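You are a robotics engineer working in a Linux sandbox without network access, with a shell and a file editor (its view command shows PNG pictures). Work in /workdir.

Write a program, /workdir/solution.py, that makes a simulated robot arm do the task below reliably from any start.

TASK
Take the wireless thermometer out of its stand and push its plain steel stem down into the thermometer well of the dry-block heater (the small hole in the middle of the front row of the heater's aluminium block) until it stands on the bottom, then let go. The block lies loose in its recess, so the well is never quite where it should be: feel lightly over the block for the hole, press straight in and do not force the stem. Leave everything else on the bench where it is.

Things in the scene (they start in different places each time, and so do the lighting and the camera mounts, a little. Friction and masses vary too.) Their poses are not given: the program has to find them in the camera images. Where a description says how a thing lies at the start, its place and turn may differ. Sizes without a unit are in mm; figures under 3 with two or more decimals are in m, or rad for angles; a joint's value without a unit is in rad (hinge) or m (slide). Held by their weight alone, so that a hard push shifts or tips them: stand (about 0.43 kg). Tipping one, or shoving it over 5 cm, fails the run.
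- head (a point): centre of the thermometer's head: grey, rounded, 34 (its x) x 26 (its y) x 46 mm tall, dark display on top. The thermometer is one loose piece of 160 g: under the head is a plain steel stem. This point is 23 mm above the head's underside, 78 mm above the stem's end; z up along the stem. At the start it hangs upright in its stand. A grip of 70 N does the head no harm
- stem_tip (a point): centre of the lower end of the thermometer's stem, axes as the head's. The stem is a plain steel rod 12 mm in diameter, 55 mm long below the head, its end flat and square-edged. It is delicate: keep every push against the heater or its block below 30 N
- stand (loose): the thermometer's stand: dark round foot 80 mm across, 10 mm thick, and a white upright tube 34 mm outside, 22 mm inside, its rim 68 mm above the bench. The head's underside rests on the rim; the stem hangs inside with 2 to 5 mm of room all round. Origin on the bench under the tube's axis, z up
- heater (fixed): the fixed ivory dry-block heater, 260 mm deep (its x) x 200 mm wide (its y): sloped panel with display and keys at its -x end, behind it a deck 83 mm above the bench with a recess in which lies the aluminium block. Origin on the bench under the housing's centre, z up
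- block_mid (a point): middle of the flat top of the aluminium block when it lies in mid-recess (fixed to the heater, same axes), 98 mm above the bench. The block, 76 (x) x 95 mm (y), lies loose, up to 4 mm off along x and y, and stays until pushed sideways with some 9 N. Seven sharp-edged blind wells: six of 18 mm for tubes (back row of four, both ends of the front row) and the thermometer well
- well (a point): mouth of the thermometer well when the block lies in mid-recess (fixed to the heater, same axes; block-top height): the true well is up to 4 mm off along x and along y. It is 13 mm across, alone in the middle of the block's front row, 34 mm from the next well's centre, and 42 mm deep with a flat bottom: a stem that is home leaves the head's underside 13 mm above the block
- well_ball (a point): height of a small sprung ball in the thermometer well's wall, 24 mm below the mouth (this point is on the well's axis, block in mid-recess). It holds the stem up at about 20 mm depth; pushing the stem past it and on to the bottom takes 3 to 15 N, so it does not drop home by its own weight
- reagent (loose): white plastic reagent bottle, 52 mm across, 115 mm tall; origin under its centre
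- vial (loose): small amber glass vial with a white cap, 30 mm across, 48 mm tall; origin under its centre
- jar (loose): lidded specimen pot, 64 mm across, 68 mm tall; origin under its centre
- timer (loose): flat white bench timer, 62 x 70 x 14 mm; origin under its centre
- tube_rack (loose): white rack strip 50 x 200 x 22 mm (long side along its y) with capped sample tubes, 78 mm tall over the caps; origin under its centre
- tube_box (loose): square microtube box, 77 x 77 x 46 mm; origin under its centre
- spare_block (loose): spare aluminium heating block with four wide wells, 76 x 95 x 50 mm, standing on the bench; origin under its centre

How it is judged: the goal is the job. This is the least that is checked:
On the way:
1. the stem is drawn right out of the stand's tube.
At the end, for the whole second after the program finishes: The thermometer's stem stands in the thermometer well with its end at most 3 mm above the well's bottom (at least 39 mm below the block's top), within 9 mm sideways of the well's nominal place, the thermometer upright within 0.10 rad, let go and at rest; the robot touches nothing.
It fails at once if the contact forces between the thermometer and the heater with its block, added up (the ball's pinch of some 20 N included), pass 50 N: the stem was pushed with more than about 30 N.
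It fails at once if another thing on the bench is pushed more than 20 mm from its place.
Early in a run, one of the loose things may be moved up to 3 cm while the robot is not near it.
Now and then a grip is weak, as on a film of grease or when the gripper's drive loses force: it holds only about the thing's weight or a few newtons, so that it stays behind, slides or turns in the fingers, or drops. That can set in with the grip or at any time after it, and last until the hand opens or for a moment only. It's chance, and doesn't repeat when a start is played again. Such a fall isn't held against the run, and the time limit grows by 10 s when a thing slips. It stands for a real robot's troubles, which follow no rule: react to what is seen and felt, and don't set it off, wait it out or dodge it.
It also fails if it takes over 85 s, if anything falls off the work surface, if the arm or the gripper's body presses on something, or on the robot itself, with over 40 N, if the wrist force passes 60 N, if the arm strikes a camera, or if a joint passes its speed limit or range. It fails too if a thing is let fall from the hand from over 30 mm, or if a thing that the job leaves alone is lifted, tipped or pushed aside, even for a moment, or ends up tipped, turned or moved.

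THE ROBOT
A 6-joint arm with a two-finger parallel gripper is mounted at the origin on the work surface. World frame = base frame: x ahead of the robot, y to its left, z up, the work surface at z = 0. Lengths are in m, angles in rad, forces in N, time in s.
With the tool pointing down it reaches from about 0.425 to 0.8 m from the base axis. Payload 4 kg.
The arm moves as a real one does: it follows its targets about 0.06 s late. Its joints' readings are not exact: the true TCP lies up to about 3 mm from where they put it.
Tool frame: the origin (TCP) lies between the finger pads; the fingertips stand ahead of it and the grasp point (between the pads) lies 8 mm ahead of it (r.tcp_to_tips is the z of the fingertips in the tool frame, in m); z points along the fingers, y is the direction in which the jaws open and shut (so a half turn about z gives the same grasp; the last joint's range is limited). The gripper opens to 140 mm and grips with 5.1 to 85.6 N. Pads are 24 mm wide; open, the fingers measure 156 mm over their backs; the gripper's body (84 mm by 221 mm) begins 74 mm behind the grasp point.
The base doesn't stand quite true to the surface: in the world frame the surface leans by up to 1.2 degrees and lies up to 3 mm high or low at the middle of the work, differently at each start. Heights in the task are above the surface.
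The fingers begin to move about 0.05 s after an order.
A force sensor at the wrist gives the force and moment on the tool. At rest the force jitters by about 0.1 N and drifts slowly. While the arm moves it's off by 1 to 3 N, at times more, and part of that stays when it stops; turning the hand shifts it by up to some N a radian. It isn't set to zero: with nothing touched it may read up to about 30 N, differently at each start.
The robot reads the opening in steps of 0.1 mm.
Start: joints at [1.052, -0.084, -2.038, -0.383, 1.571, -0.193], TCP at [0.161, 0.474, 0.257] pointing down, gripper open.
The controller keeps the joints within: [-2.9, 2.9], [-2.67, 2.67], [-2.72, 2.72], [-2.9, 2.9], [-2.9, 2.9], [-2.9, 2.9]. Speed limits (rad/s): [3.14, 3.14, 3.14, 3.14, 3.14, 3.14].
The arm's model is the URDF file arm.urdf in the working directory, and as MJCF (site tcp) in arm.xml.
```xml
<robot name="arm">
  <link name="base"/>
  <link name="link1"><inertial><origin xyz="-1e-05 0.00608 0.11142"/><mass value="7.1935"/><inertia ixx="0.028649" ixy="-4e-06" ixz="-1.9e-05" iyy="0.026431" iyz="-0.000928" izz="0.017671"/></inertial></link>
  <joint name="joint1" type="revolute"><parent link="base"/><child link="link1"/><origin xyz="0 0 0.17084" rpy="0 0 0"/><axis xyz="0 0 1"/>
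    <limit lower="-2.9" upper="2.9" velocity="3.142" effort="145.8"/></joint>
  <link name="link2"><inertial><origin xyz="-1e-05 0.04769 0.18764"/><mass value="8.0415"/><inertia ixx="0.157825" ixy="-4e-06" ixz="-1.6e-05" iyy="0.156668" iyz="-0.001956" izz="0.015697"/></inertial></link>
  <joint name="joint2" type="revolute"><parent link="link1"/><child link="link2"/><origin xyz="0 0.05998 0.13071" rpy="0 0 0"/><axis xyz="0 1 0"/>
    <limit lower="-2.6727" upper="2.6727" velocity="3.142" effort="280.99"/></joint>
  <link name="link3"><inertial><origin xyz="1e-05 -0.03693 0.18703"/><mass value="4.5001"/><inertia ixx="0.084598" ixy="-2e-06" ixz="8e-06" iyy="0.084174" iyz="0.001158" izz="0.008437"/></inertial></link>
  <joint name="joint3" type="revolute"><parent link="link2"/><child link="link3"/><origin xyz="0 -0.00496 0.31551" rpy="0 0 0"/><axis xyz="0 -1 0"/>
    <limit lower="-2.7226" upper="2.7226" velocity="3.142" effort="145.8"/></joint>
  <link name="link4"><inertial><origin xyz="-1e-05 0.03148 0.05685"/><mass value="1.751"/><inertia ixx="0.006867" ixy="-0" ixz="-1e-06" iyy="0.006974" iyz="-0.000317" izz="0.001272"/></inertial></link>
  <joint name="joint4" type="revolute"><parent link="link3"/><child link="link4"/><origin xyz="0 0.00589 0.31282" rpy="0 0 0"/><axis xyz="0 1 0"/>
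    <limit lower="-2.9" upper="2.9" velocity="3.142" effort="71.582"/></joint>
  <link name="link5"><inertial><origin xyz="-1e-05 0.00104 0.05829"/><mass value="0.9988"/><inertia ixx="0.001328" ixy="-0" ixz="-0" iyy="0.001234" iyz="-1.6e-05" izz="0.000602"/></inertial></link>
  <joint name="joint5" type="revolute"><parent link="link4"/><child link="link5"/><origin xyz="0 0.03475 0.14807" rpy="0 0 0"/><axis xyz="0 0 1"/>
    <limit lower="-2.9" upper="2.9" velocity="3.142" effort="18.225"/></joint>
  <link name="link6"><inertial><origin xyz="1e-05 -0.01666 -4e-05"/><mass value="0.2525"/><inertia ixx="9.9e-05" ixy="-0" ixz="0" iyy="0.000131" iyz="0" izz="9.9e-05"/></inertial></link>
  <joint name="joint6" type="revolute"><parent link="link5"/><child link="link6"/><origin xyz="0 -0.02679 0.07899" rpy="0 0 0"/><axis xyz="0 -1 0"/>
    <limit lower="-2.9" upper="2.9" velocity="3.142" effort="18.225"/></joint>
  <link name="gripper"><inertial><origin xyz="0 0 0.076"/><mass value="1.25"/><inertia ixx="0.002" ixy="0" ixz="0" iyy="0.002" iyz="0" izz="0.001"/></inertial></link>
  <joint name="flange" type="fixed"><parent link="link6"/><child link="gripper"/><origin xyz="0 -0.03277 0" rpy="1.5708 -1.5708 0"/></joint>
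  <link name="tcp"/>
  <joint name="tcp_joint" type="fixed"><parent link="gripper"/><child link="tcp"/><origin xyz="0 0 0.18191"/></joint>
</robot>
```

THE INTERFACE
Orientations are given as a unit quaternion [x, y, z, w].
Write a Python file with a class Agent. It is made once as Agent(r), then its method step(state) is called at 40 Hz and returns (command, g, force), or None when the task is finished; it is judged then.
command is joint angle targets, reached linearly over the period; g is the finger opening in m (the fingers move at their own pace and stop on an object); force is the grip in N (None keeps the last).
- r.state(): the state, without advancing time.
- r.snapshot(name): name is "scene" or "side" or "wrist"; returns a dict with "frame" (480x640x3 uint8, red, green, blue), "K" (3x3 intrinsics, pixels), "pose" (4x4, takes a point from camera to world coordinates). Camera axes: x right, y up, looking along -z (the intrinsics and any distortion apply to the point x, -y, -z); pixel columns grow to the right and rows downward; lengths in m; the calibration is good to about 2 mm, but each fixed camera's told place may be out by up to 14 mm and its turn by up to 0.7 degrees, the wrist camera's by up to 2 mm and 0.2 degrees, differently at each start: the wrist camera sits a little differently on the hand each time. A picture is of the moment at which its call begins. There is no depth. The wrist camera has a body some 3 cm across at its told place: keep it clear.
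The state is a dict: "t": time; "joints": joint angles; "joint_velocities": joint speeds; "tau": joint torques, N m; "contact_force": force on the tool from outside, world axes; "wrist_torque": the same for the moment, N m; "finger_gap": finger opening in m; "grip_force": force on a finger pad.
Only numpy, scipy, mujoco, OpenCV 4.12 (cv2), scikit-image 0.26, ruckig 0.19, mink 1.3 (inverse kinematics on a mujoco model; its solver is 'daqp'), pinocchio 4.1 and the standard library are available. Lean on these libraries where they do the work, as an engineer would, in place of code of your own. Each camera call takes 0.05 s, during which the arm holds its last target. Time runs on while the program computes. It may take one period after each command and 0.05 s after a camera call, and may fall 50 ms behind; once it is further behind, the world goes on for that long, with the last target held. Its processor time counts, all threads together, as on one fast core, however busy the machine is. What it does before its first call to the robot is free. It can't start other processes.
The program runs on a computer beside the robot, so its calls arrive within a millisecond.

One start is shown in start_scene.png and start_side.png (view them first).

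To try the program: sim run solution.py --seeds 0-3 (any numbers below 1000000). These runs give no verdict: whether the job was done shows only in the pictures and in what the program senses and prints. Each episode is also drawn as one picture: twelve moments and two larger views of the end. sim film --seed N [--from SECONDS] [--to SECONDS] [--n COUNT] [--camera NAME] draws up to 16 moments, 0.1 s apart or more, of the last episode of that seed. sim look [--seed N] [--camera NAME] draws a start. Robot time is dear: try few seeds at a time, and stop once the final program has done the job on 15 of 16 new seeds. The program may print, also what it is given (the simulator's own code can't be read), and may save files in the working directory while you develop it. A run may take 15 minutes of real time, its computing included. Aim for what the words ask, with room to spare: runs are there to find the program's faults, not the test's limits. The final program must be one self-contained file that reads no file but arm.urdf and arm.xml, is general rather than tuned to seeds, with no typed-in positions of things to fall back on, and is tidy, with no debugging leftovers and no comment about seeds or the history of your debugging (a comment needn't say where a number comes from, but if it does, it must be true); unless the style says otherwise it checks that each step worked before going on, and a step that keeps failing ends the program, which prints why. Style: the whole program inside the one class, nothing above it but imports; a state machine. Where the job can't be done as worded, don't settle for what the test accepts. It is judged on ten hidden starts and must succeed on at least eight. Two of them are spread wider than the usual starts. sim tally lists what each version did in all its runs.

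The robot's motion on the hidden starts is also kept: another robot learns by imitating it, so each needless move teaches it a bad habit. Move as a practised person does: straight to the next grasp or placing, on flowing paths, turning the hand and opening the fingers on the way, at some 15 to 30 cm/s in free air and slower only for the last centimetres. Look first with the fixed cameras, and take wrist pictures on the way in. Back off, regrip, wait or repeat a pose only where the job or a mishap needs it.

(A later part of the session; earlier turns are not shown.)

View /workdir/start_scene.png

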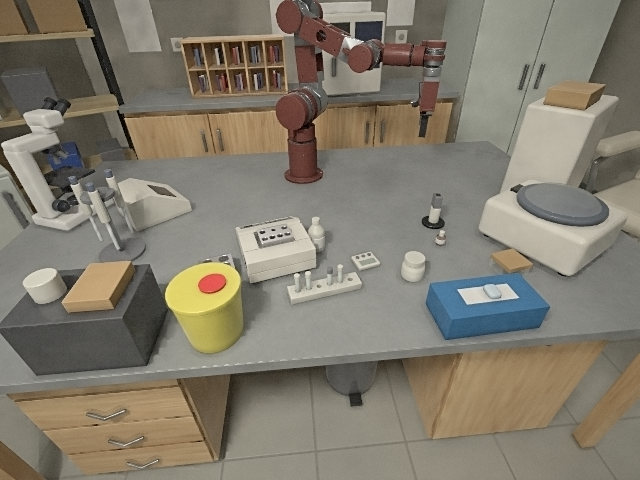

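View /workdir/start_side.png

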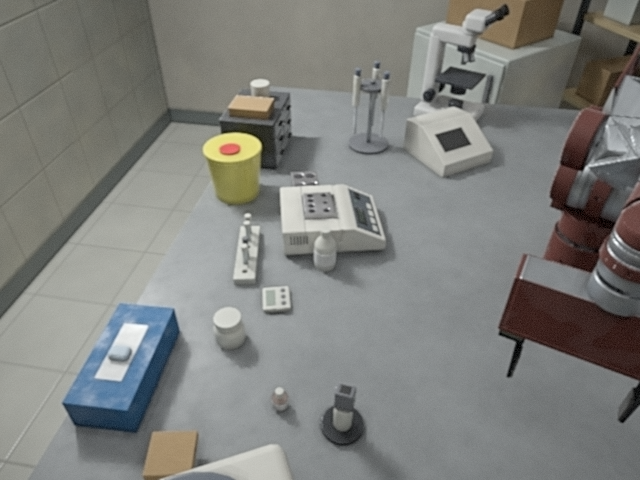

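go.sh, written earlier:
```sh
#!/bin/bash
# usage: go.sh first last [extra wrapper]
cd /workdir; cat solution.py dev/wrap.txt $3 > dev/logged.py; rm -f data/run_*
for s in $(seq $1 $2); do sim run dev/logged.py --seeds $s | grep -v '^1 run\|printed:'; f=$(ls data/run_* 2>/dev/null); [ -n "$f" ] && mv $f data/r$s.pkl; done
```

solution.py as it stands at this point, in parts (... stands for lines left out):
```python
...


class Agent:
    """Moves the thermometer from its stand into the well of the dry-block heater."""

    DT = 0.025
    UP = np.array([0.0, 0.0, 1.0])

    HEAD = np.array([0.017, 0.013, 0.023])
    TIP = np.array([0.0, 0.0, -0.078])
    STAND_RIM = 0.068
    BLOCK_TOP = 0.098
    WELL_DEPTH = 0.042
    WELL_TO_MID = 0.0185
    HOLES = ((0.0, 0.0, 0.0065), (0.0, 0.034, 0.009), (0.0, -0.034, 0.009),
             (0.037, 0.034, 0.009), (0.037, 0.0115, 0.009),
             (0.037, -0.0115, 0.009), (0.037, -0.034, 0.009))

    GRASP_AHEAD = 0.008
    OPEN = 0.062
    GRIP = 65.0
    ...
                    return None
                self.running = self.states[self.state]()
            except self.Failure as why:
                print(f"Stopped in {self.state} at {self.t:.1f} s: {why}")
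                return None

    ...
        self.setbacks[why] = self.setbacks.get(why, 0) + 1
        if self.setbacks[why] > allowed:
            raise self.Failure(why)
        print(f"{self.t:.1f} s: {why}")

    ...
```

```bash
cd /workdir; cp solution.py dev/v1.py; cat > solution.py <<'E'
import itertools

import cv2
import mink
import mujoco
import numpy as np
import ruckig
from scipy.spatial.transform import Rotation


class Agent:
    """Moves the thermometer from its stand into the well of the dry-block heater.

    A state machine. Each state is a generator that yields once per control period and
    returns the name of the next state. The usual way through is

        LOOK > REACH > GRIP > LIFT > CARRY > ENTER > PRESS > RELEASE > DONE

    with FEEL between ENTER and PRESS if the stem lands beside the hole. After a slip, PARK
    stands the thermometer in its stand for a fresh grip and REGRIP renews the grip in the
    well; after a drop, SEEK finds it, GATHER picks it up and LAY moves it to a clear place
    if it must be gripped anew to be stood up.

    Poses are 4x4 matrices. The thermometer's frame is at the head's centre and the block's
    at the mouth of the well, both with z up. The stem's tip and the well are measured with
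    the same wrist camera, so the camera's and the arm's offsets cancel.
    """

    DT = 0.025
    UP = np.array([0.0, 0.0, 1.0])
    FLIP = np.diag([1.0, -1.0, -1.0, 1.0])  # from an upright frame to the hand pointing down

    HEAD = np.array([0.017, 0.013, 0.023])  # half sizes
    TIP = np.array([0.0, 0.0, -0.078])
    STEM_RADIUS = 0.006
    HEAD_IN_STAND = 0.091
    BLOCK_TOP = 0.098
    WELL_DEPTH = 0.042
    WELL_TO_MID = 0.0185
    TUBE_WELLS = ((0.0, 0.034), (0.0, -0.034),
                  (0.037, 0.034), (0.037, 0.0115), (0.037, -0.0115), (0.037, -0.034))

    GRASP = np.array([0.002, 0.0, 0.008])  # the head's centre in the hand, its display in view
    OPEN = 0.062
    GRIP = 65.0
    CARRY_HEIGHT = 0.150  # of the stem's tip: clears the reagent bottle
    HIGH = 0.25           # of the hand, when it looks around or turns over
    FAST = 0.28
    MAX_PUSH = 19.0
    STATE_TIME = 25.0

    EITHER, DARK_INSIDE, PLAIN = range(3)  # kinds of elements in an edge model

    class Failure(Exception):
        """The job cannot go on."""

    def __init__(self, r):
        cv2.setNumThreads(1)
        self.r = r
        model = mujoco.MjModel.from_xml_path("arm.xml")
        self.commanded, self.scratch = mink.Configuration(model), mink.Configuration(model)
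        self.ik_task = mink.FrameTask("tcp", "site", position_cost=1.0, orientation_cost=0.3)
        self.ik_limits = [mink.ConfigurationLimit(model, min_distance_from_limits=0.04),
                          mink.VelocityLimit(model, {model.joint(i).name: 2.0 for i in range(6)})]
        # The hand's height is planned apart from x, y, yaw and tilt, so that moves can overlap.
        self.across, self.height = ruckig.InputParameter(5), ruckig.InputParameter(1)
        self.planners = [(ruckig.Ruckig(n, self.DT), plan, ruckig.OutputParameter(n))
                         for n, plan in ((5, self.across), (1, self.height))]
        self._build_models()
        self.states = {"LOOK": self._look, "REACH": self._reach, "GRIP": self._grip, "LIFT": self._lift,
                       "CARRY": self._carry, "ENTER": self._enter, "FEEL": self._feel, "PRESS": self._press,
                       "RELEASE": self._release, "REGRIP": self._regrip, "PARK": self._park,
                       "SEEK": self._seek, "GATHER": self._gather, "LAY": self._lay}
        self.state, self.running, self.since = None, None, 0.0
        self.setbacks = {}
        self.forces, self.tare = [], np.zeros(3)
        self.opening, self.extra_periods = self.OPEN, 0
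        self.stand = self.head = self.block = self.bottle = None
        self.held, self.tip_score = None, 0.0  # the thermometer's pose in the hand
        self.carrying = self.in_well = self.bottomed = False

    # ---------------------------------------------------------------- the state machine

    def step(self, state):
        self._sense(state)
        try:
            if self.state is None:
                self.commanded.update(state["joints"])
                self._hold(self.hand)
                self._switch("LOOK")
            elif self.carrying and self.gap < 1.5 * self.HEAD[1]:
                self.carrying = False
                self._setback("the thermometer left the fingers")
                self._switch("SEEK")
            elif self.t - self.since > self.STATE_TIME:
                raise self.Failure("the step does not come to an end")
            while True:
                try:
                    next(self.running)
                    return self._advance(), self.opening, self.GRIP
                except StopIteration as result:
                    if result.value == "DONE":
                        print(f"Done at {self.t:.1f} s: the thermometer stands on the bottom of the well.")
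                        return None
                    self._switch(result.value)
        except self.Failure as why:
            print(f"Gave up in {self.state} at {self.t:.1f} s: {why}.")
            return None

    def _sense(self, state):
        self.t, self.gap, self.squeeze = state["t"], state["finger_gap"], state["grip_force"]
        self.hand = self._tcp(state["joints"])
        self.forces = self.forces[-5:] + [np.array(state["contact_force"])]

    def _switch(self, state):
        self.state, self.running, self.since = state, self.states[state](), self.t

    def _setback(self, why, allowed=3):
        """Notes a mishap; one that keeps coming back ends the program."""
        self.setbacks[why] = self.setbacks.get(why, 0) + 1
        if self.setbacks[why] > allowed:
            raise self.Failure(f"{why}, {allowed + 1} times")
        print(f"{self.t:.1f} s: {why}")

    # ---------------------------------------------------------------- states of the usual way

    def _look(self):
        """Rough places of the stand and the heater from the two fixed cameras."""
        views = [self._picture(camera) for camera in ("side", "scene")]
        stand, _ = self._locate(views, self.stand_pairs, 0.004, 0.35)
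        self.stand = self._upright([*stand, 0.0], self._bearing(stand))
        self.head = self.stand @ self._shift([0, 0, self.HEAD_IN_STAND, 0, 0, 0])
        mid, yaw = self._locate(views, self.heater_pairs, 0.008, 0.25, np.arange(24) * np.pi / 12)
        self.block = (self._upright([*mid, self.BLOCK_TOP], self._outward(yaw, mid))
                      @ self._shift([-self.WELL_TO_MID, 0, 0, 0, 0, 0]))
        self.overview = views[0]
        yield
        return "REACH"

    def _reach(self):
        """To the head in its stand, steered by two wrist pictures on the way in."""
        self.opening = self.OPEN
        for distance in (0.15, 0.02):
            self._aim(self._grasp_pose(0.06), self.FAST, trail=0.25)
            yield from self._until(lambda: self._to_go() < distance)
            head = self._find_head((yield from self._wrist_picture()))
            if head is not None:
                self.head = head
        if head is None:
            self._setback("the thermometer is not seen in its stand")
            yield from self._travel(self._raised(self.goal, self.HIGH - self.goal[2, 3]), self.FAST)
            return "LOOK"
        if np.linalg.norm((self._grasp_pose(0.0) - self.goal)[:2, 3]) > 0.012:
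            self._setback("the stand is not where it was seen")
            return "REACH"
        if not (yield from self._travel(self._grasp_pose(0.0), 0.15, limit=10.0)):
            self._setback("the fingers met something on the way down")
            yield from self._travel(self._raised(self.hand, 0.05), 0.15)
            return "REACH"
        return "GRIP"

    def _grip(self):
        """Closes on the upright head, in the stand or in the well."""
        gripped = yield from self._close(self.head, (2 * self.HEAD[1],))
        if gripped:
            self.held[:3, :3] = self.FLIP[:3, :3]
            return "PRESS" if self.in_well else "LIFT"
        self._setback("the grip did not take")
        yield from self._let_go()
        return "REGRIP" if self.in_well else "REACH"

    def _lift(self):
        """Straight up out of the tube, with a look at whether the thermometer comes along."""
        rim = self.head[2, 3] - self.HEAD[2]
        self._aim(self._raised(self.goal, self.CARRY_HEIGHT - self._tip()[2]), 0.22)
        yield from self._until(lambda: self._tip()[2] > rim - 0.025)
        before = self.held
        seen, _ = self._watch_grip((yield from self._wrist_picture()), tip_in_the_clear=False)
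        if seen and self.held[2, 3] - before[2, 3] > 0.007:
            self._setback("the thermometer slid in the fingers as it was lifted")
            return "PARK"
        yield from self._until(lambda: self._tip()[2] > rim + 0.012)
        return "CARRY"

    def _carry(self):
        """Over to the well and down to just above it, measuring the tip and the block on the way."""
        start = self._tip()
        for due in (lambda: np.linalg.norm((self._tip() - start)[:2]) > 0.06, lambda: self._to_go() < 0.10):
            self._aim(self._stem_over(self.block, self.CARRY_HEIGHT - self.BLOCK_TOP), self.FAST)
            yield from self._until(lambda: (due() and self._to_go() > 0.03) or self._arrived())
            view = yield from self._wrist_picture()
            self._watch_grip(view)
        block = self._find_block(view, 0.06)
        if block is None or not self.tip_score:
            yield from self._until(self._arrived)
            view = yield from self._wrist_picture()
            seen, _ = self._watch_grip(view)
            block = self._find_block(view, 0.10, all_round=True)
            if block is None or not seen:
                self._setback("the block is not seen" if block is None else "the head is not seen in the hand")
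                return "CARRY"
        self.block = block
        self._zero()
        self._aim(self._stem_over(self.block, 0.008), self.FAST, trail=0.3)
        yield from self._until(lambda: (self._to_go() < 0.002 and self._depth() > -0.03) or self._force()[2] > 7)
        view = yield from self._wrist_picture()
        _, slipped = self._watch_grip(view, tip_in_the_clear=False)
        block = self._find_block(view)
        if slipped or block is None:
            self._setback("the last look at the stem and the well failed")
            return (yield from self._back_off("CARRY"))
        self.block = block
        return "ENTER"

    def _enter(self):
        """The last centimetres down, slow enough to stop at a light touch."""
        self._aim(self._stem_over(self.block, 0.002), 0.05)
        yield from self._until(lambda: self._depth() > -0.0065 or self._force()[2] > 6)
        if self._depth() > -0.0065:
            self._zero()
        self._aim(self._stem_over(self.block, -0.015), 0.015)
        yield from self._until(lambda: self._depth() > 0.005 or self._force()[2] > 2.5)
        return "PRESS" if self._depth() > 0.005 else "FEEL"

    def _feel(self):
        """Slides the stem lightly over the block, in a spiral, until it sinks into the hole."""
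        self._hold(self._raised(self.hand, -0.0004))
        _, slipped = self._watch_grip((yield from self._wrist_picture()), tip_in_the_clear=False)
        top, pose = self._depth(), self._planned()
        if not slipped:
            # The touch gives the tip's true height, and so its true place on the camera's line of sight.
            sight = self._tip() - self._apply(self.hand, self.eye)
            lead = (sight / sight[2] * np.clip(top, -0.003, 0.003))[:2]
            spiral, angle, pitch = np.zeros(2), 0.0, 0.0007 / (2 * np.pi)
            while self._depth() < top + 0.004 and pitch * angle < 0.0035 and self.t < self.since + 16:
                force = self._force()
                if self._depth() > top + 0.0006 or force[2] < 1.0:
                    pose[:2, 3] += 0.0005 * force[:2] * self.DT
                elif np.any(lead):
                    stride = np.clip(lead, -1e-4, 1e-4)
                    pose[:2, 3] -= stride
                    lead = lead - stride
                else:
                    angle += min(0.25, 0.005 * self.DT / (pitch * angle + 1e-6))
                    onward = pitch * angle * np.array([np.cos(angle), np.sin(angle)])
                    pose[:2, 3] += onward - spiral
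                    spiral = onward
                pose[2, 3] += np.clip(0.002 * (force[2] - 3.0), -0.006, 0.01) * self.DT
                self._hold(pose)
                yield
            self._watch_grip((yield from self._wrist_picture()), tip_in_the_clear=False)
            if self._depth() > top + 0.003:
                return "PRESS"
        self._setback("the stem did not find the hole")
        return (yield from self._back_off("CARRY" if self.setbacks["the stem did not find the hole"] % 2 else "PARK"))

    def _press(self):
        """Along the well's axis, giving way sideways, past the ball until the bottom stops the stem."""
        pose, axis = self._planned(), self.block[:3, 2]
        speed, drag, depths, straining = 0.012, [], [self._depth()] * 2, 0
        look_at = 0.028 if self._depth() < 0.028 else np.inf
        self.bottomed = False
        while not self.bottomed and straining < 30 and self._depth() < self.WELL_DEPTH + 0.005:
            force, depth = self._force(), self._depth()
            push = force @ axis
            if depth > look_at:
                look_at = np.inf
                seen, slipped = self._watch_grip(self._picture("wrist"), tip_in_the_clear=False)
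                if slipped or not seen:
                    break
            if 0.027 < depth < 0.036:
                drag.append(push)
            straining = straining + 1 if push > self.MAX_PUSH - 2 else 0
            stopped = depth - depths[-2] < 0.0002 and push > min(max(drag, default=12.0) + 4, self.MAX_PUSH - 2)
            self.bottomed = stopped and depth > self.WELL_DEPTH - 0.0035
            depths.append(depth)
            cruise = np.interp(self.WELL_DEPTH - depth, [0.003, 0.011], [0.009, 0.035])
            speed = min(speed + 0.003, cruise, 0.002 * (self.MAX_PUSH - push))
            pose[:3, 3] += self.DT * (0.001 * (force - push * axis) - speed * axis)
            self._hold(pose)
            yield
        self._hold(self.hand)
        self.in_well = self._depth() > 0.008
        if not self.in_well:
            self._setback("the stem stuck in the mouth of the well")
            return (yield from self._back_off("PARK"))
        return "RELEASE"

    def _release(self):
        """Lets go, draws the hand off upwards and checks that the thermometer stays home."""
        self.head = self.hand @ self.held
        yield from self._let_go()
        if not self.bottomed:
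            self._setback("the stem stopped short of the bottom")
            return "REGRIP"
        self._aim(self._raised(self.hand, 0.06), 0.18)
        yield from self._until(lambda: self._to_go(with_height=True) < 0.05)
        head = self._find_in_well((yield from self._wrist_picture()))
        if head is None or self._depth(head) < self.WELL_DEPTH - 0.006:
            self._setback("the thermometer is not seen to be home")
            return "REGRIP"
        yield from self._until(self._arrived)
        return "DONE"

    # ---------------------------------------------------------------- states for mishaps

    def _regrip(self):
        """Takes a fresh grip on the thermometer that stands in the well."""
        self.opening = self.OPEN
        self.head = self._upright(self.block[:3, 3], self._yaw(self.head))
        self.head[2, 3] += -self.TIP[2] - 0.020
        yield from self._travel(self._grasp_pose(0.005), 0.12)
        head = self._find_in_well((yield from self._wrist_picture()))
        if head is None:
            self._setback("the thermometer is not seen in the well")
            self.in_well = False
            return "SEEK"
        self.head = head
        yield from self._travel(self._grasp_pose(0.0), 0.1, limit=10.0)
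        self._zero()
        return "GRIP"

    def _park(self):
        """Stands the thermometer in its stand, however it lies in the hand, and lets go."""
        mouth = self._raised(self.stand, self.HEAD_IN_STAND - self.HEAD[2])
        if np.linalg.norm((self._tip() - mouth[:3, 3])[:2]) < 0.01:
            over = self._raised(self.goal, mouth[2, 3] + 0.01 - self._apply(self.goal @ self.held, self.TIP)[2])
        else:
            over = self._parking_pose(mouth)
            yield from self._cross_to(over)
        offsets = [(0.0, 0.0)] + [(0.006 * np.cos(a), 0.006 * np.sin(a)) for a in np.arange(6) * np.pi / 3]
        for offset in offsets:
            above = over.copy()
            above[:2, 3] += offset
            if self._tip()[2] > mouth[2, 3] - 0.005:
                yield from self._travel(above, 0.1, limit=6.0)
                if not (yield from self._travel(self._raised(above, -0.022), 0.015, limit=2.5)):
                    yield from self._travel(self._raised(self.hand, 0.005), 0.05)
                    continue
            if (yield from self._travel(self._raised(above, -0.055), 0.05, limit=5.0)):
                yield from self._travel(self._raised(above, -0.069), 0.015, limit=2.5)
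            yield from self._let_go()
            self.head = self._raised(self.stand, self.HEAD_IN_STAND)
            yield from self._travel(self._raised(self.hand, 0.07), 0.2)
            return "REACH"
        raise self.Failure("the stem does not go into the stand")

    def _seek(self):
        """Finds the thermometer that has left the hand: in its stand, in the well or lying."""
        self.opening = self.OPEN
        tip = self._tip()
        if np.linalg.norm(tip[:2] - self.stand[:2, 3]) < 0.02:
            self._aim(self._grasp_pose(0.07), 0.2)
            yield from self._until(self._arrived)
            if self._find_head((yield from self._wrist_picture())) is not None:
                return "REACH"
        elif self.in_well or np.linalg.norm(tip - self.block[:3, 3]) < 0.03:
            self.head = self._upright(self.block[:3, 3], self._yaw(self.hand))
            yield from self._until(lambda: self.gap > 0.04)
            if self._find_in_well((yield from self._wrist_picture())) is not None:
                self.in_well = True
                return "REGRIP"
        self.opening = 0.14
        spot = tip[:2] + 0.5 * np.array(self.across.current_velocity[:2])
        yaw = self._yaw(self._planned())
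        views = []
        for side in (1, -1):
            self.scratch.update(self.commanded.q)
            pose = self._upright([*spot, self.HIGH], yaw) @ self.FLIP @ self._shift([-0.03, 0.05 * side, 0, 0, 0, 0])
            if self.hand[2, 3] < 0.2:
                self._aim(self._raised(self.hand, self.HIGH - self.hand[2, 3]), 0.2)
                yield from self._until(lambda: self.hand[2, 3] > 0.2)
            yield from self._travel(pose, self.FAST)
            views.append((yield from self._wrist_picture()))
        for view in views:
            block = self._find_block(view, 0.05)
            self.block = self.block if block is None else block
        self.bottle = self._find_bottle(views, spot)
        head = self._find_lying(views, spot)
        if head is None:
            self._setback("the fallen thermometer is not found", allowed=1)
            return "SEEK"
        self.head = head
        return "GATHER"

    def _gather(self):
        """Picks up the lying thermometer: at a slant if there is room, so that it can be stood up."""
        self.opening = 0.056
        grasp, slanted = self._lying_grasp()
        yield from self._cross_to(self._raised(grasp, 0.035))
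        if not (yield from self._travel(grasp, 0.03, limit=4.0)):
            yield from self._travel(self._raised(self.hand, 0.002), 0.03)
        if not (yield from self._close(self.head, 2 * self.HEAD[:2])):
            self._setback("the lying thermometer was missed")
            yield from self._let_go()
            return "SEEK"
        return "PARK" if slanted else "LAY"

    def _lay(self):
        """Lays the thermometer on a clear part of the bench, across the arm's line."""
        place = self._clear_place()
        bearing = self._bearing(place)
        poses = [self._lying([*place, self.stand[2, 3] + 0.015], bearing + turn) for turn in (np.pi / 2, -np.pi / 2)]
        if self.head[2, 0] * poses[0][2, 0] < 0:
            poses = [pose @ np.diag([-1.0, -1.0, 1.0, 1.0]) for pose in poses]
        down = self._first_reachable([pose @ np.linalg.inv(self.held) for pose in poses])
        if down is None:
            raise self.Failure("no clear place is in reach to lay the thermometer down")
        yield from self._cross_to(self._raised(down, 0.025))
        yield from self._travel(self._raised(down, -0.015), 0.02, limit=3.0)
        yield from self._let_go()
        views = []
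        for side in (-1, 1):
            yield from self._travel(self._raised(down, 0.10) @ self._shift([0.03 * side, 0, 0, 0, 0, 0]), 0.2)
            views.append((yield from self._wrist_picture()))
        head = self._find_lying(views, place, radius=0.06)
        if head is None:
            self._setback("the thermometer is not seen where it was laid")
            return "SEEK"
        self.head = head
        return "GATHER"

    # ---------------------------------------------------------------- actions shared by states

    @staticmethod
    def _until(done):
        while not done():
            yield

    def _travel(self, pose, speed, limit=np.inf):
        """Moves to a pose. Returns False if a force over the limit stopped the hand."""
        self._zero()
        self._aim(pose, speed)
        while not self._arrived():
            if np.linalg.norm(self._force()) > limit:
                self._hold(self.hand)
                return False
            yield
        return True

    def _cross_to(self, pose):
        """Up, over everything on the bench, and down to a pose."""
        self._aim(self._raised(self._planned(), self.HIGH - self._planned()[2, 3]), 0.2)
        yield from self._until(lambda: self.hand[2, 3] > self.HIGH - 0.06)
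        self._aim(self._raised(pose, self.HIGH - pose[2, 3]), self.FAST)
        yield from self._until(lambda: self._to_go() < 0.008)
        if not (yield from self._travel(pose, 0.15, limit=12.0)):
            raise self.Failure("the hand met something on the way down")

    def _back_off(self, next_state):
        """Lifts the stem clear of the block."""
        self._aim(self._raised(self.hand, self._depth() + 0.04), 0.12)
        yield from self._until(lambda: self._depth() < -0.025)
        self.tip_score = 0.0
        return next_state

    def _close(self, head, widths):
        """Closes the fingers. Returns whether they hold the head firmly."""
        self.opening = 0.0
        until = self.t + 0.8
        yield from self._until(lambda: self.squeeze > 0.7 * self.GRIP or self.t > until)
        yield
        self.held, self.tip_score = np.linalg.inv(self.hand) @ head, 0.0
        self.carrying = self.squeeze > 0.5 * self.GRIP and np.abs(np.subtract(widths, self.gap)).min() < 0.003
        return self.carrying

    def _let_go(self):
        self.carrying, self.opening = False, self.OPEN
        width = min(self.gap + 0.012, self.OPEN - 0.002)
        yield from self._until(lambda: self.gap > width)

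    def _zero(self):
        self.tare = np.mean(self.forces, axis=0)

    def _force(self):
        return np.mean(self.forces[-2:], axis=0) - self.tare

    def _tip(self):
        return self._apply(self.hand @ self.held, self.TIP)

    def _depth(self, head=None):
        """How far the stem's tip is below the block's top."""
        tip = self._tip() if head is None else self._apply(head, self.TIP)
        return (self.block[:3, 3] - tip) @ self.block[:3, 2]

    # ---------------------------------------------------------------- where the hand should be

    def _grasp_pose(self, above):
        pose = self._upright(self.head[:3, 3], self._yaw(self.head)) @ self.FLIP
        return self._raised(pose @ self._shift([*-self.GRASP, 0, 0, 0]), above)

    def _stem_over(self, mouth, above):
        """The hand's pose that puts the stem on the axis of a hole, its tip a distance above it."""
        pose = self._upright(mouth[:3, 3], self._yaw(mouth)) @ self.FLIP
        turn = Rotation.align_vectors(mouth[:3, 2], pose[:3, :3] @ self.held[:3, 2])[0]
        pose[:3, :3] = turn.as_matrix() @ pose[:3, :3]
        pose[:3, 3] += above * mouth[:3, 2] - pose[:3, :3] @ self._apply(self.held, self.TIP)
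        return pose

    def _parking_pose(self, mouth):
        """A pose with the stem just over the stand's tube and the hand on a side where there is room."""
        poses = [self._stem_over(self._upright(mouth[:3, 3], yaw), 0.01) for yaw in np.arange(12) * np.pi / 6]
        poses = [pose for pose in poses if self._room(self._raised(pose, -0.07)) > 0.01]
        elbow_room = self._elbow_room([self._apply(pose, np.array([0, 0, -0.14]))[:2] for pose in poses])
        costs = [self._turn_to(pose) - 20 * min(room, 0.12) for pose, room in zip(poses, elbow_room)]
        pose = self._first_reachable([poses[i] for i in np.argsort(costs)], lower=0.07)
        if pose is None:
            raise self.Failure("the stand cannot be reached with this grip")
        return pose

    def _lying_grasp(self):
        """A grasp across the lying head, and whether it is slanted enough to stand the thermometer up."""
        stem = -self.head[:3, 2]

        def grasps(slant, along):
            ahead = np.sin(slant) * stem - np.cos(slant) * self.UP
            lowest = 0.011 * np.cos(slant) + 0.012 * abs(np.sin(slant))
            place = self.head[:3, 3] + along * stem + (lowest - 0.009) * self.UP - self.GRASP[2] * ahead
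            poses = []
            for jaws in np.cross(self.UP, stem) * [[1], [-1]]:
                poses.append(np.vstack([np.column_stack([np.cross(jaws, ahead), jaws, ahead, place]), [0, 0, 0, 1]]))
            return sorted(poses, key=self._turn_to)

        on_bench = self.head[2, 3] < self.stand[2, 3] + 0.035
        if on_bench and self._elbow_room([(self.head[:3, 3] - 0.07 * stem)[:2]])[0] > 0.10:
            pose = self._first_reachable([p for p in grasps(np.pi / 4, 0.0) if self._room(p) > 0.01])
            if pose is not None:
                return pose, True
        options = [(min(self._room(pose), 0.015) - 0.006 * abs(slant) - 0.1 * along, pose)
                   for slant in np.radians([0, -15, 15, -30, 30, -45, 45]) for along in (0.0, 0.012)
                   for pose in grasps(slant, along) if self._room(pose) > 0.002]
        pose = self._first_reachable([pose for _, pose in sorted(options, key=lambda option: -option[0])])
        if pose is None:
            raise self.Failure("the fallen thermometer lies where the hand would knock something over")
        return pose, False

    def _room(self, pose):
        """The least gap between the hand and the tall things: heater, block, bottle and stand."""
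        points = self._apply(pose, np.vstack([self.hand_shape, self.eye + 0.02 * np.eye(3), self.eye - 0.02 * np.eye(3)]))
        x, y, z = self._apply(np.linalg.inv(self.block), points).T
        deck = np.interp(x, [-0.145, -0.06, -0.035], [-0.06, -0.010, -0.015])
        gaps = [np.max([np.abs(x + 0.014) - 0.132, np.abs(y) - 0.102, z - deck], axis=0),
                np.max([np.abs(x - self.WELL_TO_MID) - 0.038, np.abs(y) - 0.048, z], axis=0)]
        columns = [(self.stand[:2, 3], 0.017, 0.068)]
        if self.bottle is not None:
            columns += [(self.bottle, 0.026, 0.090), (self.bottle, 0.014, 0.115)]
        for place, radius, top in columns:
            gaps.append(np.maximum(np.linalg.norm(points[:, :2] - place, axis=1) - radius,
                                   points[:, 2] - self.stand[2, 3] - top))
        return np.min(gaps)

    def _elbow_room(self, places):
        """For places on the bench, the distance to the nearest thing in the side camera's first picture."""
        centre, cells, size = np.array([0.55, 0.0]), np.array([100, 150]), 0.005
        image = cv2.GaussianBlur(self._plan_view(self.overview, centre, 0.0, cells, size), (0, 0), 1.0)
        plain = np.hypot(*np.gradient(image)) < 0.03
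        room = size * cv2.distanceTransform(plain.astype(np.uint8), cv2.DIST_L2, 5)
        i, j = np.clip(np.rint((np.reshape(places, (-1, 2)) - centre) / size) + cells, 0, 2 * cells).astype(int).T
        return room[j, i]

    def _clear_place(self):
        """A place in easy reach, near the stand, with bare bench all round."""
        radius, bearing = np.meshgrid(np.arange(0.40, 0.62, 0.01), np.arange(-0.6, 0.8, 0.02))
        places = np.column_stack([(radius * np.cos(bearing)).ravel(), (radius * np.sin(bearing)).ravel()])
        across = 0.07 * np.column_stack([-np.sin(bearing).ravel(), np.cos(bearing).ravel()])
        room = np.min([self._elbow_room(places + side * across) for side in (-1, 0, 1)], axis=0)
        return places[np.argmax(np.minimum(room, 0.14) - 0.03 * np.linalg.norm(places - self.stand[:2, 3], axis=1))]

    def _turn_to(self, pose):
        return np.linalg.norm(np.subtract(self._coordinates(pose)[0], self.across.current_position)[2:])

    def _first_reachable(self, poses, lower=0.0):
        """The first pose to which the arm can follow the hand with its wrist unbent and off the bench."""
        start = np.concatenate([self.across.current_position, self.height.current_position])
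        for pose in poses:
            self.scratch.update(self.commanded.q)
            end = np.concatenate(self._coordinates(self._raised(pose, -lower)))
            for place in np.linspace(start, end, 12):
                self._solve(self.scratch, self._pose(place), 0.5)
            self._solve(self.scratch, self._pose(end), 0.5)
            wrist = self.scratch.get_transform_frame_to_world("link4", "body").translation()
            if (np.linalg.norm(self.ik_task.compute_error(self.scratch)) < 0.002
                    and np.sin(self.scratch.q[4]) > 0.4 and 0.4 < -self.scratch.q[2] < 2.5
                    and wrist[2] > 0.14 and np.linalg.norm(wrist[:2]) > 0.13):
                return pose
        return None

    # ---------------------------------------------------------------- motion

    def _tcp(self, joints):
        self.scratch.update(joints)
        return self.scratch.get_transform_frame_to_world("tcp", "site").as_matrix()

    def _coordinates(self, pose):
        """A pose of the hand as [x, y, yaw, tilt about x, tilt about y] and [z]."""
        tilt = Rotation.align_vectors(pose[:3, 2], -self.UP)[0]
        bearing = self._bearing(pose[:2, 3])
        yaw = bearing + self._wrap(self._yaw(tilt.inv().as_matrix() @ pose[:3, :3]) - bearing)
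        return np.round([*pose[:2, 3], yaw, *tilt.as_rotvec()[:2]], 7), np.round([pose[2, 3]], 7)

    def _pose(self, coordinates):
        x, y, yaw, tilt_x, tilt_y, z = coordinates
        return self._shift([x, y, z, tilt_x, tilt_y, 0]) @ self._upright(0, yaw) @ self.FLIP

    def _planned(self):
        return self._pose([*self.across.current_position, *self.height.current_position])

    def _hold(self, pose):
        """Puts the plan at rest in a pose at once."""
        for plan, place in zip((self.across, self.height), self._coordinates(pose)):
            plan.current_position = place
            plan.current_velocity = plan.current_acceleration = np.zeros(len(place))
        self._aim(pose, self.FAST)

    def _aim(self, pose, speed, trail=None):
        """Steers the running motion to a new goal. With a trail, the height arrives that much later."""
        self.goal = pose.copy()
        for plan, place in zip((self.across, self.height), self._coordinates(pose)):
            plan.target_position = place
            plan.current_position = np.round(plan.current_position, 7)
            plan.current_velocity = np.round(plan.current_velocity, 7)
            plan.current_acceleration = np.round(plan.current_acceleration, 7)
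        way = np.abs(pose[:2, 3] - self.across.current_position[:2]) + 1e-4
        self.across.max_velocity = [*(speed * np.maximum(way / np.linalg.norm(way), 0.4)), 1.3, 0.8, 0.8]
        self.across.max_acceleration = [0.6, 0.6, 3.0, 2.0, 2.0]
        self.across.max_jerk = [3.0, 3.0, 15.0, 10.0, 10.0]
        self.height.max_velocity, self.height.max_acceleration, self.height.max_jerk = [speed], [0.7], [4.0]
        path = ruckig.Trajectory(5)
        for synchronization in (ruckig.Synchronization.Phase, ruckig.Synchronization.No):
            self.across.synchronization = synchronization
            try:
                self.planners[0][0].calculate(self.across, path)
                break
            except ruckig.RuckigError:  # vanishingly short moves cannot always be synchronised
                continue
        self.height.minimum_duration = None if trail is None else path.duration + trail

    def _to_go(self, with_height=False):
        """The distance left to the goal, a radian of turn counting as 10 cm."""
        turn = np.subtract(self.across.target_position, self.across.current_position)[2:]
        return max(np.linalg.norm((self.goal - self.hand)[:2 + with_height, 3]), 0.1 * np.abs(turn).max())

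    def _arrived(self):
        return self._to_go(with_height=True) < 0.002 and np.abs(self.goal - self._planned()).max() < 0.001

    def _solve(self, configuration, pose, seconds):
        self.ik_task.set_target(mink.SE3.from_matrix(pose))
        for _ in range(2):
            velocity = mink.solve_ik(configuration, [self.ik_task], seconds / 2, "daqp", 1e-8, limits=self.ik_limits)
            configuration.integrate_inplace(velocity, seconds / 2)

    def _advance(self):
        """The joint targets for this period."""
        for _ in range(1 + self.extra_periods):
            for planner, plan, output in self.planners:
                planner.update(plan, output)
                output.pass_to_input(plan)
        self.extra_periods = 0
        self._solve(self.commanded, self._planned(), self.DT)
        return self.commanded.q

    # ---------------------------------------------------------------- geometry

    @staticmethod
    def _wrap(angle):
        return (angle + np.pi) % (2 * np.pi) - np.pi

    @staticmethod
    def _bearing(place):
        return np.arctan2(place[1], place[0])

    @staticmethod
    def _yaw(pose):
        return np.arctan2(pose[1, 0], pose[0, 0])

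    def _outward(self, yaw, place):
        """Of a yaw and its half turn, the one that points away from the robot."""
        bearing = self._bearing(place)
        return bearing + self._wrap(2 * (yaw - bearing)) / 2

    @staticmethod
    def _upright(place, yaw):
        pose = np.eye(4)
        pose[:2, :2] = [[np.cos(yaw), -np.sin(yaw)], [np.sin(yaw), np.cos(yaw)]]
        pose[:3, 3] = place
        return pose

    def _lying(self, place, yaw):
        """The pose of the thermometer on its side, the stem pointing along a yaw."""
        return self._upright(place, yaw) @ self._shift([0, 0, 0, 0, -np.pi / 2, 0])

    @staticmethod
    def _raised(pose, rise):
        pose = pose.copy()
        pose[2, 3] += rise
        return pose

    @staticmethod
    def _shift(change):
        """The pose of a translation and a rotation vector, or a stack of poses for a stack of them."""
        change = np.asarray(change, float)
        pose = np.zeros(change.shape[:-1] + (4, 4))
        pose[..., :3, :3] = Rotation.from_rotvec(change[..., 3:]).as_matrix()
        pose[..., :3, 3], pose[..., 3, 3] = change[..., :3], 1.0
        return pose

    @staticmethod
    def _apply(pose, points):
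        moved = points @ np.swapaxes(pose[..., :3, :3], -1, -2)
        return moved + (pose[:, None, :3, 3] if pose.ndim == 3 else pose[:3, 3])

    def _project(self, matrix, points):
        image = self._apply(matrix, points)
        return image[..., :2] / image[..., 2:]

    # ---------------------------------------------------------------- what things look like

    def _build_models(self):
        """Pairs of points, the first lighter than the second, for the fixed cameras; edges for the wrist.

        A row of an edge model is a piece of outline: its middle, half its run (anticlockwise
        round the inside, seen from above) and its kind.
        """
        def arc(radius, z, degrees):
            return [(radius * np.cos(a), radius * np.sin(a), z) for a in np.radians(degrees)]

        def circle(x, y, z, radius, degrees, kind):
            return [(x + radius * c, y + radius * s, z, -s * 7e-4, c * 7e-4, 0, kind) for c, s, _ in arc(1, 0, degrees)]

        def line(start, end, count, kind):
            half = np.subtract(end, start) / (2 * count)
            return [(*(start + (2 * i + 1) * half), *half, kind) for i in range(count)]

        def rectangle(x, y, z, count, kind, cover=0.85):
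            return [row for s in (1, -1) for row in
                    line((s * x, -s * y * cover, z), (s * x, s * y * cover, z), count, kind)
                    + line((s * x * cover, s * y, z), (-s * x * cover, s * y, z), count, kind)]

        # The stand with the thermometer in it, seen along x: dark foot, white tube, grey head.
        near_side = np.arange(55, 306, 25)
        self.stand_pairs = np.array(
            list(zip(arc(0.054, 0.005, near_side), arc(0.032, 0.005, near_side)))
            + [((0, 0, 0.035), foot) for foot in arc(0.03, 0.008, [70, 110, 180, 250, 290])]
            + [((0, s * 0.028, z), (0, s * 0.006, z)) for s in (1, -1) for z in (0.085, 0.1, 0.115)]
            + [((0, 0, z), (0, 0, z + 0.05)) for z in (0.025, 0.035, 0.045)]
            + [((0, 0, 0.045), (0, s * 0.028, 0.045)) for s in (1, -1)]
            + [((0, 0, 0.15), (0, 0, 0.1))])
        # The heater about the block's middle: ivory deck against bench, panel and wells.
        deck, across = 0.083, (-0.07, -0.03, 0.03, 0.07)
        wells = [(x - self.WELL_TO_MID, y, self.BLOCK_TOP) for x, y in self.TUBE_WELLS + ((0.0, 0.0),)]
        self.heater_pairs = np.array(
            [((x, s * 0.085, deck), (x, s * 0.118, deck)) for x in (-0.05, 0, 0.05, 0.08) for s in (1, -1)]
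            + [((0.08, y, deck), (0.115, y, deck)) for y in across]
            + [((x, y, deck), (-0.1, y, 0.06)) for x in (-0.06, 0.07) for y in across]
            + [((-0.06, y, deck), (-0.12, y, 0.047)) for y in across]
            + [((-0.135, y, 0.04), (-0.18, y, 0.01)) for y in (-0.05, 0, 0.05)]
            + [((-0.13, s * 0.094, 0.03), (-0.13, s * 0.125, 0.01)) for s in (1, -1)]
            + [((0.075 if x > 0 else -0.058, y, deck), (x, y, z)) for x, y, z in wells]
            + [((x, np.sign(y) * 0.075, deck), (x, y, z)) for x, y, z in wells if abs(y) > 0.03])

        either, dark, top = self.EITHER, self.DARK_INSIDE, self.HEAD[2]
        self.foot = np.array(circle(0, 0, 0, 0.04, np.arange(0, 360, 6), either))
        self.cap = np.array(circle(0, 0, 0, 0.012, np.arange(0, 360, 15), either))
        self.rims = np.array([row for x, y in self.TUBE_WELLS
                              for row in circle(x, y, 0, 0.009, np.arange(0, 360, 15), dark)])
        self.block_top = np.vstack([self.rims[::2], circle(0, 0, 0, 0.0065, np.arange(0, 360, 30), dark)])
        self.display = np.array(rectangle(0.010, 0.0078, top + 0.0004, 3, dark))
        self.head_top = np.array(rectangle(0.010, 0.0078, top, 8, either) + rectangle(0.0165, 0.0125, top, 6, either))
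        self.stem_end = np.array(circle(0, 0, self.TIP[2], self.STEM_RADIUS, np.arange(-55, 56, 10), dark))
        # The thin dark band low on the head, on the side that faces the camera.
        self.band = np.array(line((0.0176, -0.009, -0.014), (0.0176, 0.009, -0.014), 3, dark)
                             + line((0.0168, 0.009, -0.014), (0.0168, -0.009, -0.014), 3, dark))
        # The thermometer on its side, seen from above, about the middle of its length; the stem runs along x.
        self.lying_mid = (-self.TIP[2] - top) / 2
        self.lying = []
        for width in self.HEAD[:2] + 0.001:
            edges = np.array(
                rectangle(top, width, 0, 6, dark)
                + [row for s in (1, -1) for row in line((0.028, s * 0.006, 0), (0.076, s * 0.006, 0), 9, either)]
                + line((0.078, -0.004, 0), (0.078, 0.004, 0), 2, either)
                + [row for y in (-0.004, 0.004) for row in line((-0.014, y, 0), (0.010, y, 0), 5, self.PLAIN)])
            edges[:, 0] -= self.lying_mid
            self.lying.append(edges)
        # Points on the gripper's body and on the open fingers, in the hand's frame.
        self.hand_shape = np.array(
            list(itertools.product(np.linspace(-0.042, 0.042, 7), np.linspace(-0.111, 0.111, 19), (-0.066, -0.09, -0.115)))
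            + list(itertools.product((-0.012, 0.0, 0.012), (-0.036, 0.036), np.linspace(-0.06, 0.0, 5))))

    # ---------------------------------------------------------------- pictures

    def _picture(self, camera):
        hand = self._tcp(self.r.state()["joints"])
        shot = self.r.snapshot(camera)
        grey = cv2.cvtColor(shot["frame"], cv2.COLOR_RGB2GRAY).astype(np.float32)
        view = {"grey": grey, "log": cv2.log(grey + 20), "camera": shot["pose"], "hand": hand, "rows": len(grey),
                "matrix": shot["K"] @ (self.FLIP @ np.linalg.inv(shot["pose"]))[:3]}
        if camera == "wrist":
            self.eye = self._apply(np.linalg.inv(hand), shot["pose"][:3, 3])
            # The gripper's red body hides the bottom rows.
            red, green, _ = np.median(shot["frame"][:, ::16], axis=1).T
            view["rows"] = np.flatnonzero(np.r_[True, red < 1.25 * green])[-1] - 1
        return view

    def _wrist_picture(self):
        """A picture on the move: the two periods it takes are made up just before and just after it."""
        self.extra_periods = 1
        yield
        view = self._picture("wrist")
        self.extra_periods = 1
        return view

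    @staticmethod
    def _plan_view(view, centre, z, cells, size):
        """The picture laid onto the level z, x along its columns and y along its rows."""
        level = np.array([[size, 0, centre[0] - cells[0] * size], [0, size, centre[1] - cells[1] * size],
                          [0, 0, z], [0, 0, 1]])
        return cv2.warpPerspective(view["log"][:view["rows"]], view["matrix"] @ level,
                                   (2 * cells[0] + 1, 2 * cells[1] + 1),
                                   flags=cv2.INTER_LINEAR | cv2.WARP_INVERSE_MAP, borderMode=cv2.BORDER_REPLICATE)

    def _vote(self, view, pairs, yaws, centre, cells, size, contrast):
        """For each yaw and place on the bench, how well the light and dark pairs fit."""
        pad = int(np.linalg.norm(pairs[..., :2], axis=-1).max() / size) + 1
        levels = {z: self._plan_view(view, centre, z, cells + pad, size) / contrast for z in np.unique(pairs[..., 2])}
        width, height = 2 * cells + 1
        scores = np.zeros((len(yaws), height, width), np.float32)
        for score, yaw in zip(scores, yaws):
            shifts = np.rint(self._apply(self._upright(0, yaw), pairs)[..., :2] / size).astype(int) + pad
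            for shift, heights in zip(shifts, pairs[..., 2]):
                light, dark = (levels[z][j:j + height, i:i + width] for (i, j), z in zip(shift, heights))
                score += np.clip(light - dark, -1, 1)
        return scores / len(pairs)

    def _locate(self, views, pairs, size, contrast, yaws=None):
        """The place and yaw in the arm's reach on which the fixed cameras agree best."""
        centre, cells = np.array([0.55, 0.0]), (np.array([0.35, 0.65]) / size).astype(int)
        votes = [self._vote(view, pairs, [self._bearing(-view["camera"][:2, 2])] if yaws is None else yaws,
                            centre, cells, size, contrast) for view in views]
        slack = int(0.024 / size)  # for the errors in the cameras' told poses
        window = np.ones((2 * slack + 1,) * 2, np.uint8)
        total = sum(np.array([cv2.dilate(layer, window) for layer in vote]) for vote in votes)
        turn, row, column = np.unravel_index(total.argmax(), total.shape)
        corner = np.maximum([row - slack, column - slack], 0)
        places, weights = [], []
        for view, vote in zip(views, votes):
            near = vote[turn, corner[0]:row + slack + 1, corner[1]:column + slack + 1]
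            place = centre + size * ((corner + np.unravel_index(near.argmax(), near.shape))[::-1] - cells)
            places.append(place)
            weights.append(max(near.max(), 0.01) ** 2 / np.sum((view["camera"][:2, 3] - place) ** 2))
        return np.average(places, axis=0, weights=weights), 0.0 if yaws is None else yaws[turn]

    def _match(self, views, edges, yaws, centre, z, radius, size):
        """Slides and turns a flat edge model over the level z. Returns the best score, place and yaw."""
        pad = int(np.linalg.norm(edges[:, :2], axis=1).max() / size) + 1
        cells, kinds, fields = int(radius / size), edges[:, 6].astype(int), 0
        for view in views:
            image = cv2.GaussianBlur(self._plan_view(view, centre, z, (cells + pad,) * 2, size), (0, 0), 0.8)
            slope = cv2.Sobel(image, -1, 1, 0, scale=1 / 8) + 1j * cv2.Sobel(image, -1, 0, 1, scale=1 / 8)
            slope /= np.hypot(np.abs(slope), 0.02)
            fields = fields + np.array([slope ** 2, slope, np.abs(slope) ** 2], np.complex64)
        windows = np.lib.stride_tricks.sliding_window_view(fields, (2 * cells + 1,) * 2, axis=(1, 2))
        scores = []
        for yaw in yaws:
            i, j = np.rint(self._apply(self._upright(0, yaw), edges[:, :3])[:, :2] / size).astype(int).T + pad
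            facing = 1j * np.exp(-1j * (yaw + np.arctan2(edges[:, 4], edges[:, 3])))
            weights = np.choose(kinds, [facing ** 2, facing, -1.5]).astype(np.complex64)
            scores.append(np.tensordot(weights, windows[kinds, j, i], 1).real)
        scores = np.array(scores) / (len(views) * np.sum(kinds != self.PLAIN))
        turn, row, column = np.unravel_index(scores.argmax(), scores.shape)
        return scores.max(), np.array([*(centre + size * (np.array([column, row]) - cells)), z]), yaws[turn]

    def _outline(self, matrix, edges):
        """The pieces of an edge model in the picture: middles, half runs and outward normals."""
        pixel = self._project(matrix, edges[:, :3])
        run = self._project(matrix, edges[:, :3] + edges[:, 3:6]) - pixel
        return pixel, run, run[..., ::-1] * [-1, 1] / np.linalg.norm(run, axis=-1, keepdims=True)

    def _scores(self, view, edges, poses, contrast, width=0.8):
        """For a stack of poses, how clearly each piece of an edge model shows, from -1 to 1."""
        pixel, run, normal = (part.astype(np.float32) for part in self._outline(view["matrix"] @ poses, edges))
        step = sum(side * cv2.remap(view["log"], pixel + k * run + side * width * normal, None, cv2.INTER_LINEAR)
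                   for side in (1, -1) for k in (-0.7, 0.0, 0.7))
        return np.tanh(step / (3 * contrast)) * (pixel[..., 1] < view["rows"] - 1)

    def _fit(self, view, edges, start, spread, reaches):
        """Refines a pose on the edges found within so many pixels of the model, round by round.

        The spread is how far the start may be off in each of its six axes. Returns the pose
        and the share of the model that was found.
        """
        edges = edges[self._project(view["matrix"] @ start, edges[:, :3])[:, 1] < view["rows"] - 1.5]
        if len(edges) < 6:
            return start, 0.0
        points, pieces, change = edges[:, :3], np.arange(len(edges)), np.zeros(6)
        prior = np.diag(0.2 / np.array(spread)) ** 2
        for reach in reaches:
            matrix = view["matrix"] @ start @ self._shift(change)
            pixel, run, normal = self._outline(matrix, edges)
            offsets = np.arange(-reach - 0.75, reach + 0.8, 0.25)
            rays = pixel[:, None] + offsets[:, None] * normal[:, None]
            profile = np.mean([cv2.remap(view["grey"][:view["rows"]], (rays + k * run[:, None]).astype(np.float32), None,
                                         cv2.INTER_CUBIC, borderMode=cv2.BORDER_REPLICATE)
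                               for k in np.linspace(-0.85, 0.85, 7)], axis=0)
            slope = profile[:, 4:] - profile[:, :-4]
            slope = np.where(edges[:, 6:] == self.DARK_INSIDE, slope, np.abs(slope))
            best = slope[:, 1:-1].argmax(axis=1) + 1
            before, peak, after = (slope[pieces, best + k] for k in (-1, 0, 1))
            fraction = np.clip((after - before) / (2 * np.maximum(2 * peak - before - after, 1e-6)), -1, 1)
            found = offsets[best + 2] + 0.25 * fraction
            pull = normal @ matrix[:2, :3] - np.sum(normal * pixel, axis=1, keepdims=True) * matrix[2, :3]
            pull /= self._apply(matrix, points)[:, 2:]
            jacobian = np.hstack([pull, np.cross(points, pull)])
            misfit = found
            for scale in (reach, 0.5 * reach, 0.3 * reach, 0.3 * reach):
                weighted = jacobian.T * np.clip((peak - 2) / 10, 0, 1) / (1 + (misfit / scale) ** 2)
                step = np.linalg.solve(weighted @ jacobian + prior, weighted @ found - prior @ change)
                misfit = found - jacobian @ step
            change += step
        return start @ self._shift(change), np.mean((peak > 3) & (np.abs(misfit) < 0.7))

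    # ---------------------------------------------------------------- finding things with the wrist camera

    def _find_head(self, view):
        """The head's pose in the stand, or None. Also notes where the stand is."""
        level = self.head[2, 3] - self.HEAD_IN_STAND
        score, foot, _ = self._match([view], self.foot, [0.0], self.head[:2, 3], level + 0.01, 0.08, 0.002)
        _, top, yaw = self._match([view], self.head_top, np.arange(16) * np.pi / 16, foot[:2],
                                  self.head[2, 3] + self.HEAD[2], 0.014, 0.001)
        start = self._upright(top - self.HEAD[2] * self.UP, self._outward(yaw, top))
        head, support = self._fit(view, self.display, start, [0.003, 0.003, 0.005, 0.002, 0.002, 0.2], (2.5, 1.5))
        if score < 0.35 or support < 0.65:
            return None
        foot[2] = head[2, 3] - self.HEAD_IN_STAND + 0.01
        foot, _ = self._fit(view, self.foot, self._upright(foot, self._yaw(head)),
                            [0.003, 0.003, 0.0005, 0.001, 0.001, 0.001], (4, 2))
        self.stand = self._raised(foot, -0.01)
        return head

    def _find_display(self, view, guess, sideways, forwards, farther, pitches=(0.0,)):
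        """Searches a grid of poses about a guess for the head's display; returns the pose and its support."""
        top = self.HEAD[2] * self.UP
        sight = top - self._apply(np.linalg.inv(guess), view["camera"][:3, 3])
        y, x, distance, pitch = np.array(list(itertools.product(sideways, forwards, farther, pitches))).T
        moves = self._shift(np.column_stack([x, y, 0 * x, 0 * x, pitch, 0 * x]))
        moves[:, :3, 3] += distance[:, None] * sight / np.linalg.norm(sight) + top - moves[:, :3, :3] @ top
        sides = self._scores(view, self.display, guess @ moves, 0.12, 1.4).reshape(len(moves), 4, -1).mean(axis=2)
        start = guess @ moves[np.argmax(sides.sum(axis=1) + np.sort(sides, axis=1)[:, 1])]
        return self._fit(view, self.display, start, [0.002, 0.002, 0.003, 0.001, 0.001, 0.02], (2.5, 1.5))

    def _find_in_well(self, view):
        """The pose of the thermometer that stands in the well, at any depth, or None."""
        guess = self._upright(self.block[:3, 3] + (-self.TIP[2] - 0.030) * self.UP, self._yaw(self.head))
        head, support = self._find_display(view, guess, np.arange(-2, 3) * 0.001, np.arange(-11, 12) * 0.0008,
                                           np.arange(-4, 5) * 0.004)
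        return head if support > 0.7 and np.linalg.norm((head - guess)[:2, 3]) < 0.005 else None

    def _watch_grip(self, view, tip_in_the_clear=True):
        """Updates the thermometer's pose in the hand. Returns whether it was seen and whether it has slipped.

        The display fixes the head's top; the dark band and, against a plain background, the
        end of the stem fix which way the stem points.
        """
        guess, near = view["hand"] @ self.held, np.arange(-3, 4) * 0.0008
        head, support = self._find_display(view, guess, near, near, (-0.003, 0.0, 0.003))
        moved = np.abs(self._project(view["matrix"] @ head, self.display[:, :3])
                       - self._project(view["matrix"] @ guess, self.display[:, :3])).mean(axis=0).max()
        slipped = moved > (0.8 if self.tip_score else 7.0)
        if support < 0.7 or slipped:
            wide, wide_support = self._find_display(view, guess, near[1::2], np.arange(-16, 26) * 0.0008,
                                                    np.arange(-4, 8) * 0.005, (-0.2, 0.0, 0.2))
            if wide_support > support + 0.1:
                head, support, slipped = wide, wide_support, True
        if support < 0.55:
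            return False, False
        if slipped:
            self.tip_score = 0.0
        if self.tip_score and not tip_in_the_clear:
            return True, False
        swing = 0.5 if slipped else 0.04
        roll, pitch = np.array(list(itertools.product(np.arange(-3, 4) * 0.003, np.arange(-swing, swing, 0.003)))).T
        turns = self._shift(np.column_stack([0 * roll, 0 * roll, 0 * roll, roll, pitch, 0 * roll]))
        turns[:, :3, 3] = self.HEAD[2] * (self.UP - turns[:, :3, 2])
        eye = self._apply(np.linalg.inv(head @ turns), view["camera"][None, :3, 3])[:, 0]
        corner = np.array([self.HEAD[0], 0, -self.HEAD[2]])
        stem_shows = (eye - corner)[:, 0] / (eye - corner)[:, 2] > 0.24
        stem = self._scores(view, self.stem_end, head @ turns, 0.08).mean(axis=1) * stem_shows * tip_in_the_clear
        band = self._scores(view, self.band, head @ turns, 0.3, 0.7).mean(axis=1)
        best = np.argmax(stem + band - 0.5 * (roll / 0.02) ** 2)
        edges = [self.display, self.stem_end] if stem[best] > 0.5 else [self.display]
        spread = [0.002, 0.002, 0.002, 0.005, 0.01 if stem[best] > 0.5 else 0.0005, 0.003]
        head, _ = self._fit(view, np.vstack(edges), head @ turns[best], spread, (1.5, 1.0))
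        score = max(stem[best] + band[best], 0.01)
        held = np.linalg.inv(view["hand"]) @ head
        if score > self.tip_score:
            self.held, self.tip_score = held, score
        self.note = (support, moved, stem[best], band[best], *self._apply(held, self.TIP) * 1e3)
        return True, slipped

    def _find_block(self, view, radius=0.0, all_round=False):
        """The block's pose from its wells, searched for within a radius of the last estimate, or None."""
        start = self._upright(self.block[:3, 3], self._yaw(self.block))
        if radius:
            yaws = self._yaw(start) + 0.08 * (np.arange(-39, 40) if all_round else np.arange(-5, 6))
            score, place, yaw = self._match([view], self.block_top, yaws, start[:2, 3], start[2, 3], radius, 0.002)
            if score < 0.6:
                return None
            start = self._upright(place, yaw)
        # Leave out what the head and the fingers hide, judged where the lines of sight pass the fingertips.
        sight = self._apply(np.linalg.inv(view["hand"]) @ start, self.rims[:, :3]) - self.eye
        x, y, _ = (self.eye + sight * (self.r.tcp_to_tips - self.eye[2]) / sight[:, 2:]).T
        shown = (x > 0.024) | (np.abs(y) > 0.026 + 0.8 * (0.015 - x))
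        block, support = self._fit(view, self.rims[shown], start, [0.003, 0.003, 0.005, 0.01, 0.01, 0.1], (4, 2.5, 1.5))
        return block if support > 0.45 else None

    def _find_bottle(self, views, spot):
        score, place, _ = self._match(views, self.cap, [0.0], spot, self.block[2, 3] + 0.017, 0.2, 0.002)
        return place[:2] if score > 0.5 else None

    def _find_lying(self, views, spot, radius=0.18):
        """The pose of the thermometer lying on the bench or on the heater, or None."""
        bench, yaws = self.stand[2, 3], np.arange(36) * np.pi / 18
        levels = [bench + 0.018] + [self.block[2, 3] + rise for rise in (-0.035, 0.002, 0.018)]
        _, place, yaw = max((self._match(views, self.lying[0], yaws, spot, z, radius, 0.003) for z in levels),
                            key=lambda match: match[0])
        score, place, yaw = max((self._match(views, edges, yaw + np.arange(-4, 5) * 0.04, place[:2], z, 0.012, 0.0015)
                                 for edges in self.lying for z in place[2] + np.arange(-4, 5) * 0.004),
                                key=lambda match: match[0])
        self.note = (score,)
        if score < 0.3:
            return None
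        if place[2] < bench + 0.035:
            place[2] = bench + 0.015
        return self._lying(place - self.lying_mid * np.array([np.cos(yaw), np.sin(yaw), 0.0]), yaw)
E
python - <<'E'
s=open('/workdir/dev/wrap.txt').read()
s=s.replace("state=s.state,fits=[]))","state=s.state,rows=v['rows'],fits=[]))")
s=s.replace("""    def _find_held(s,*a,**k):
        t=time.process_time(); T=super()._find_held(*a,**k); s.show('held',T,t); return T
""","""    def _watch_grip(s,*a,**k):
        t=time.process_time(); s.note=0; o=super()._watch_grip(*a,**k); s.show('held %d%d'%o,s.held,t); s.views[-1]['held']=s.held.copy(); return o
    def _find_in_well(s,*a,**k):
        t=time.process_time(); T=super()._find_in_well(*a,**k); s.note=0 if T is None else s._depth(T)*1e3; s.show('inwell',T,t); return T
    def _find_lying(s,*a,**k):
        t=time.process_time(); T=super()._find_lying(*a,**k); print(' lying',None if T is None else (T[:3,3]*1e3,-T[:3,2]),s.note,'bottle',s.bottle,time.process_time()-t); return T
""")
s=s.replace("t=time.process_time(); T=super()._find_block","t=time.process_time(); s.note=0; T=super()._find_block")
s=s.replace("        try: out=super().step(st)","        try: out=super().step(st) if st['t']<70 else None")
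s=s.replace("rel=rel,","rel=rel,block=s.block,held=s.held,")
s=s.replace("print(' %.2f %s None'%(s.t,name), getattr(s,'note',None))","print(' %.2f %s None'%(s.t,name), [round(f[3],2) for f in s.views[-1]['fits']])")
open('/workdir/dev/wrap.txt','w').write(s)
E
mkdir -p data/old; mv data/r*.pkl data/old/; dev/go.sh 12 15
```

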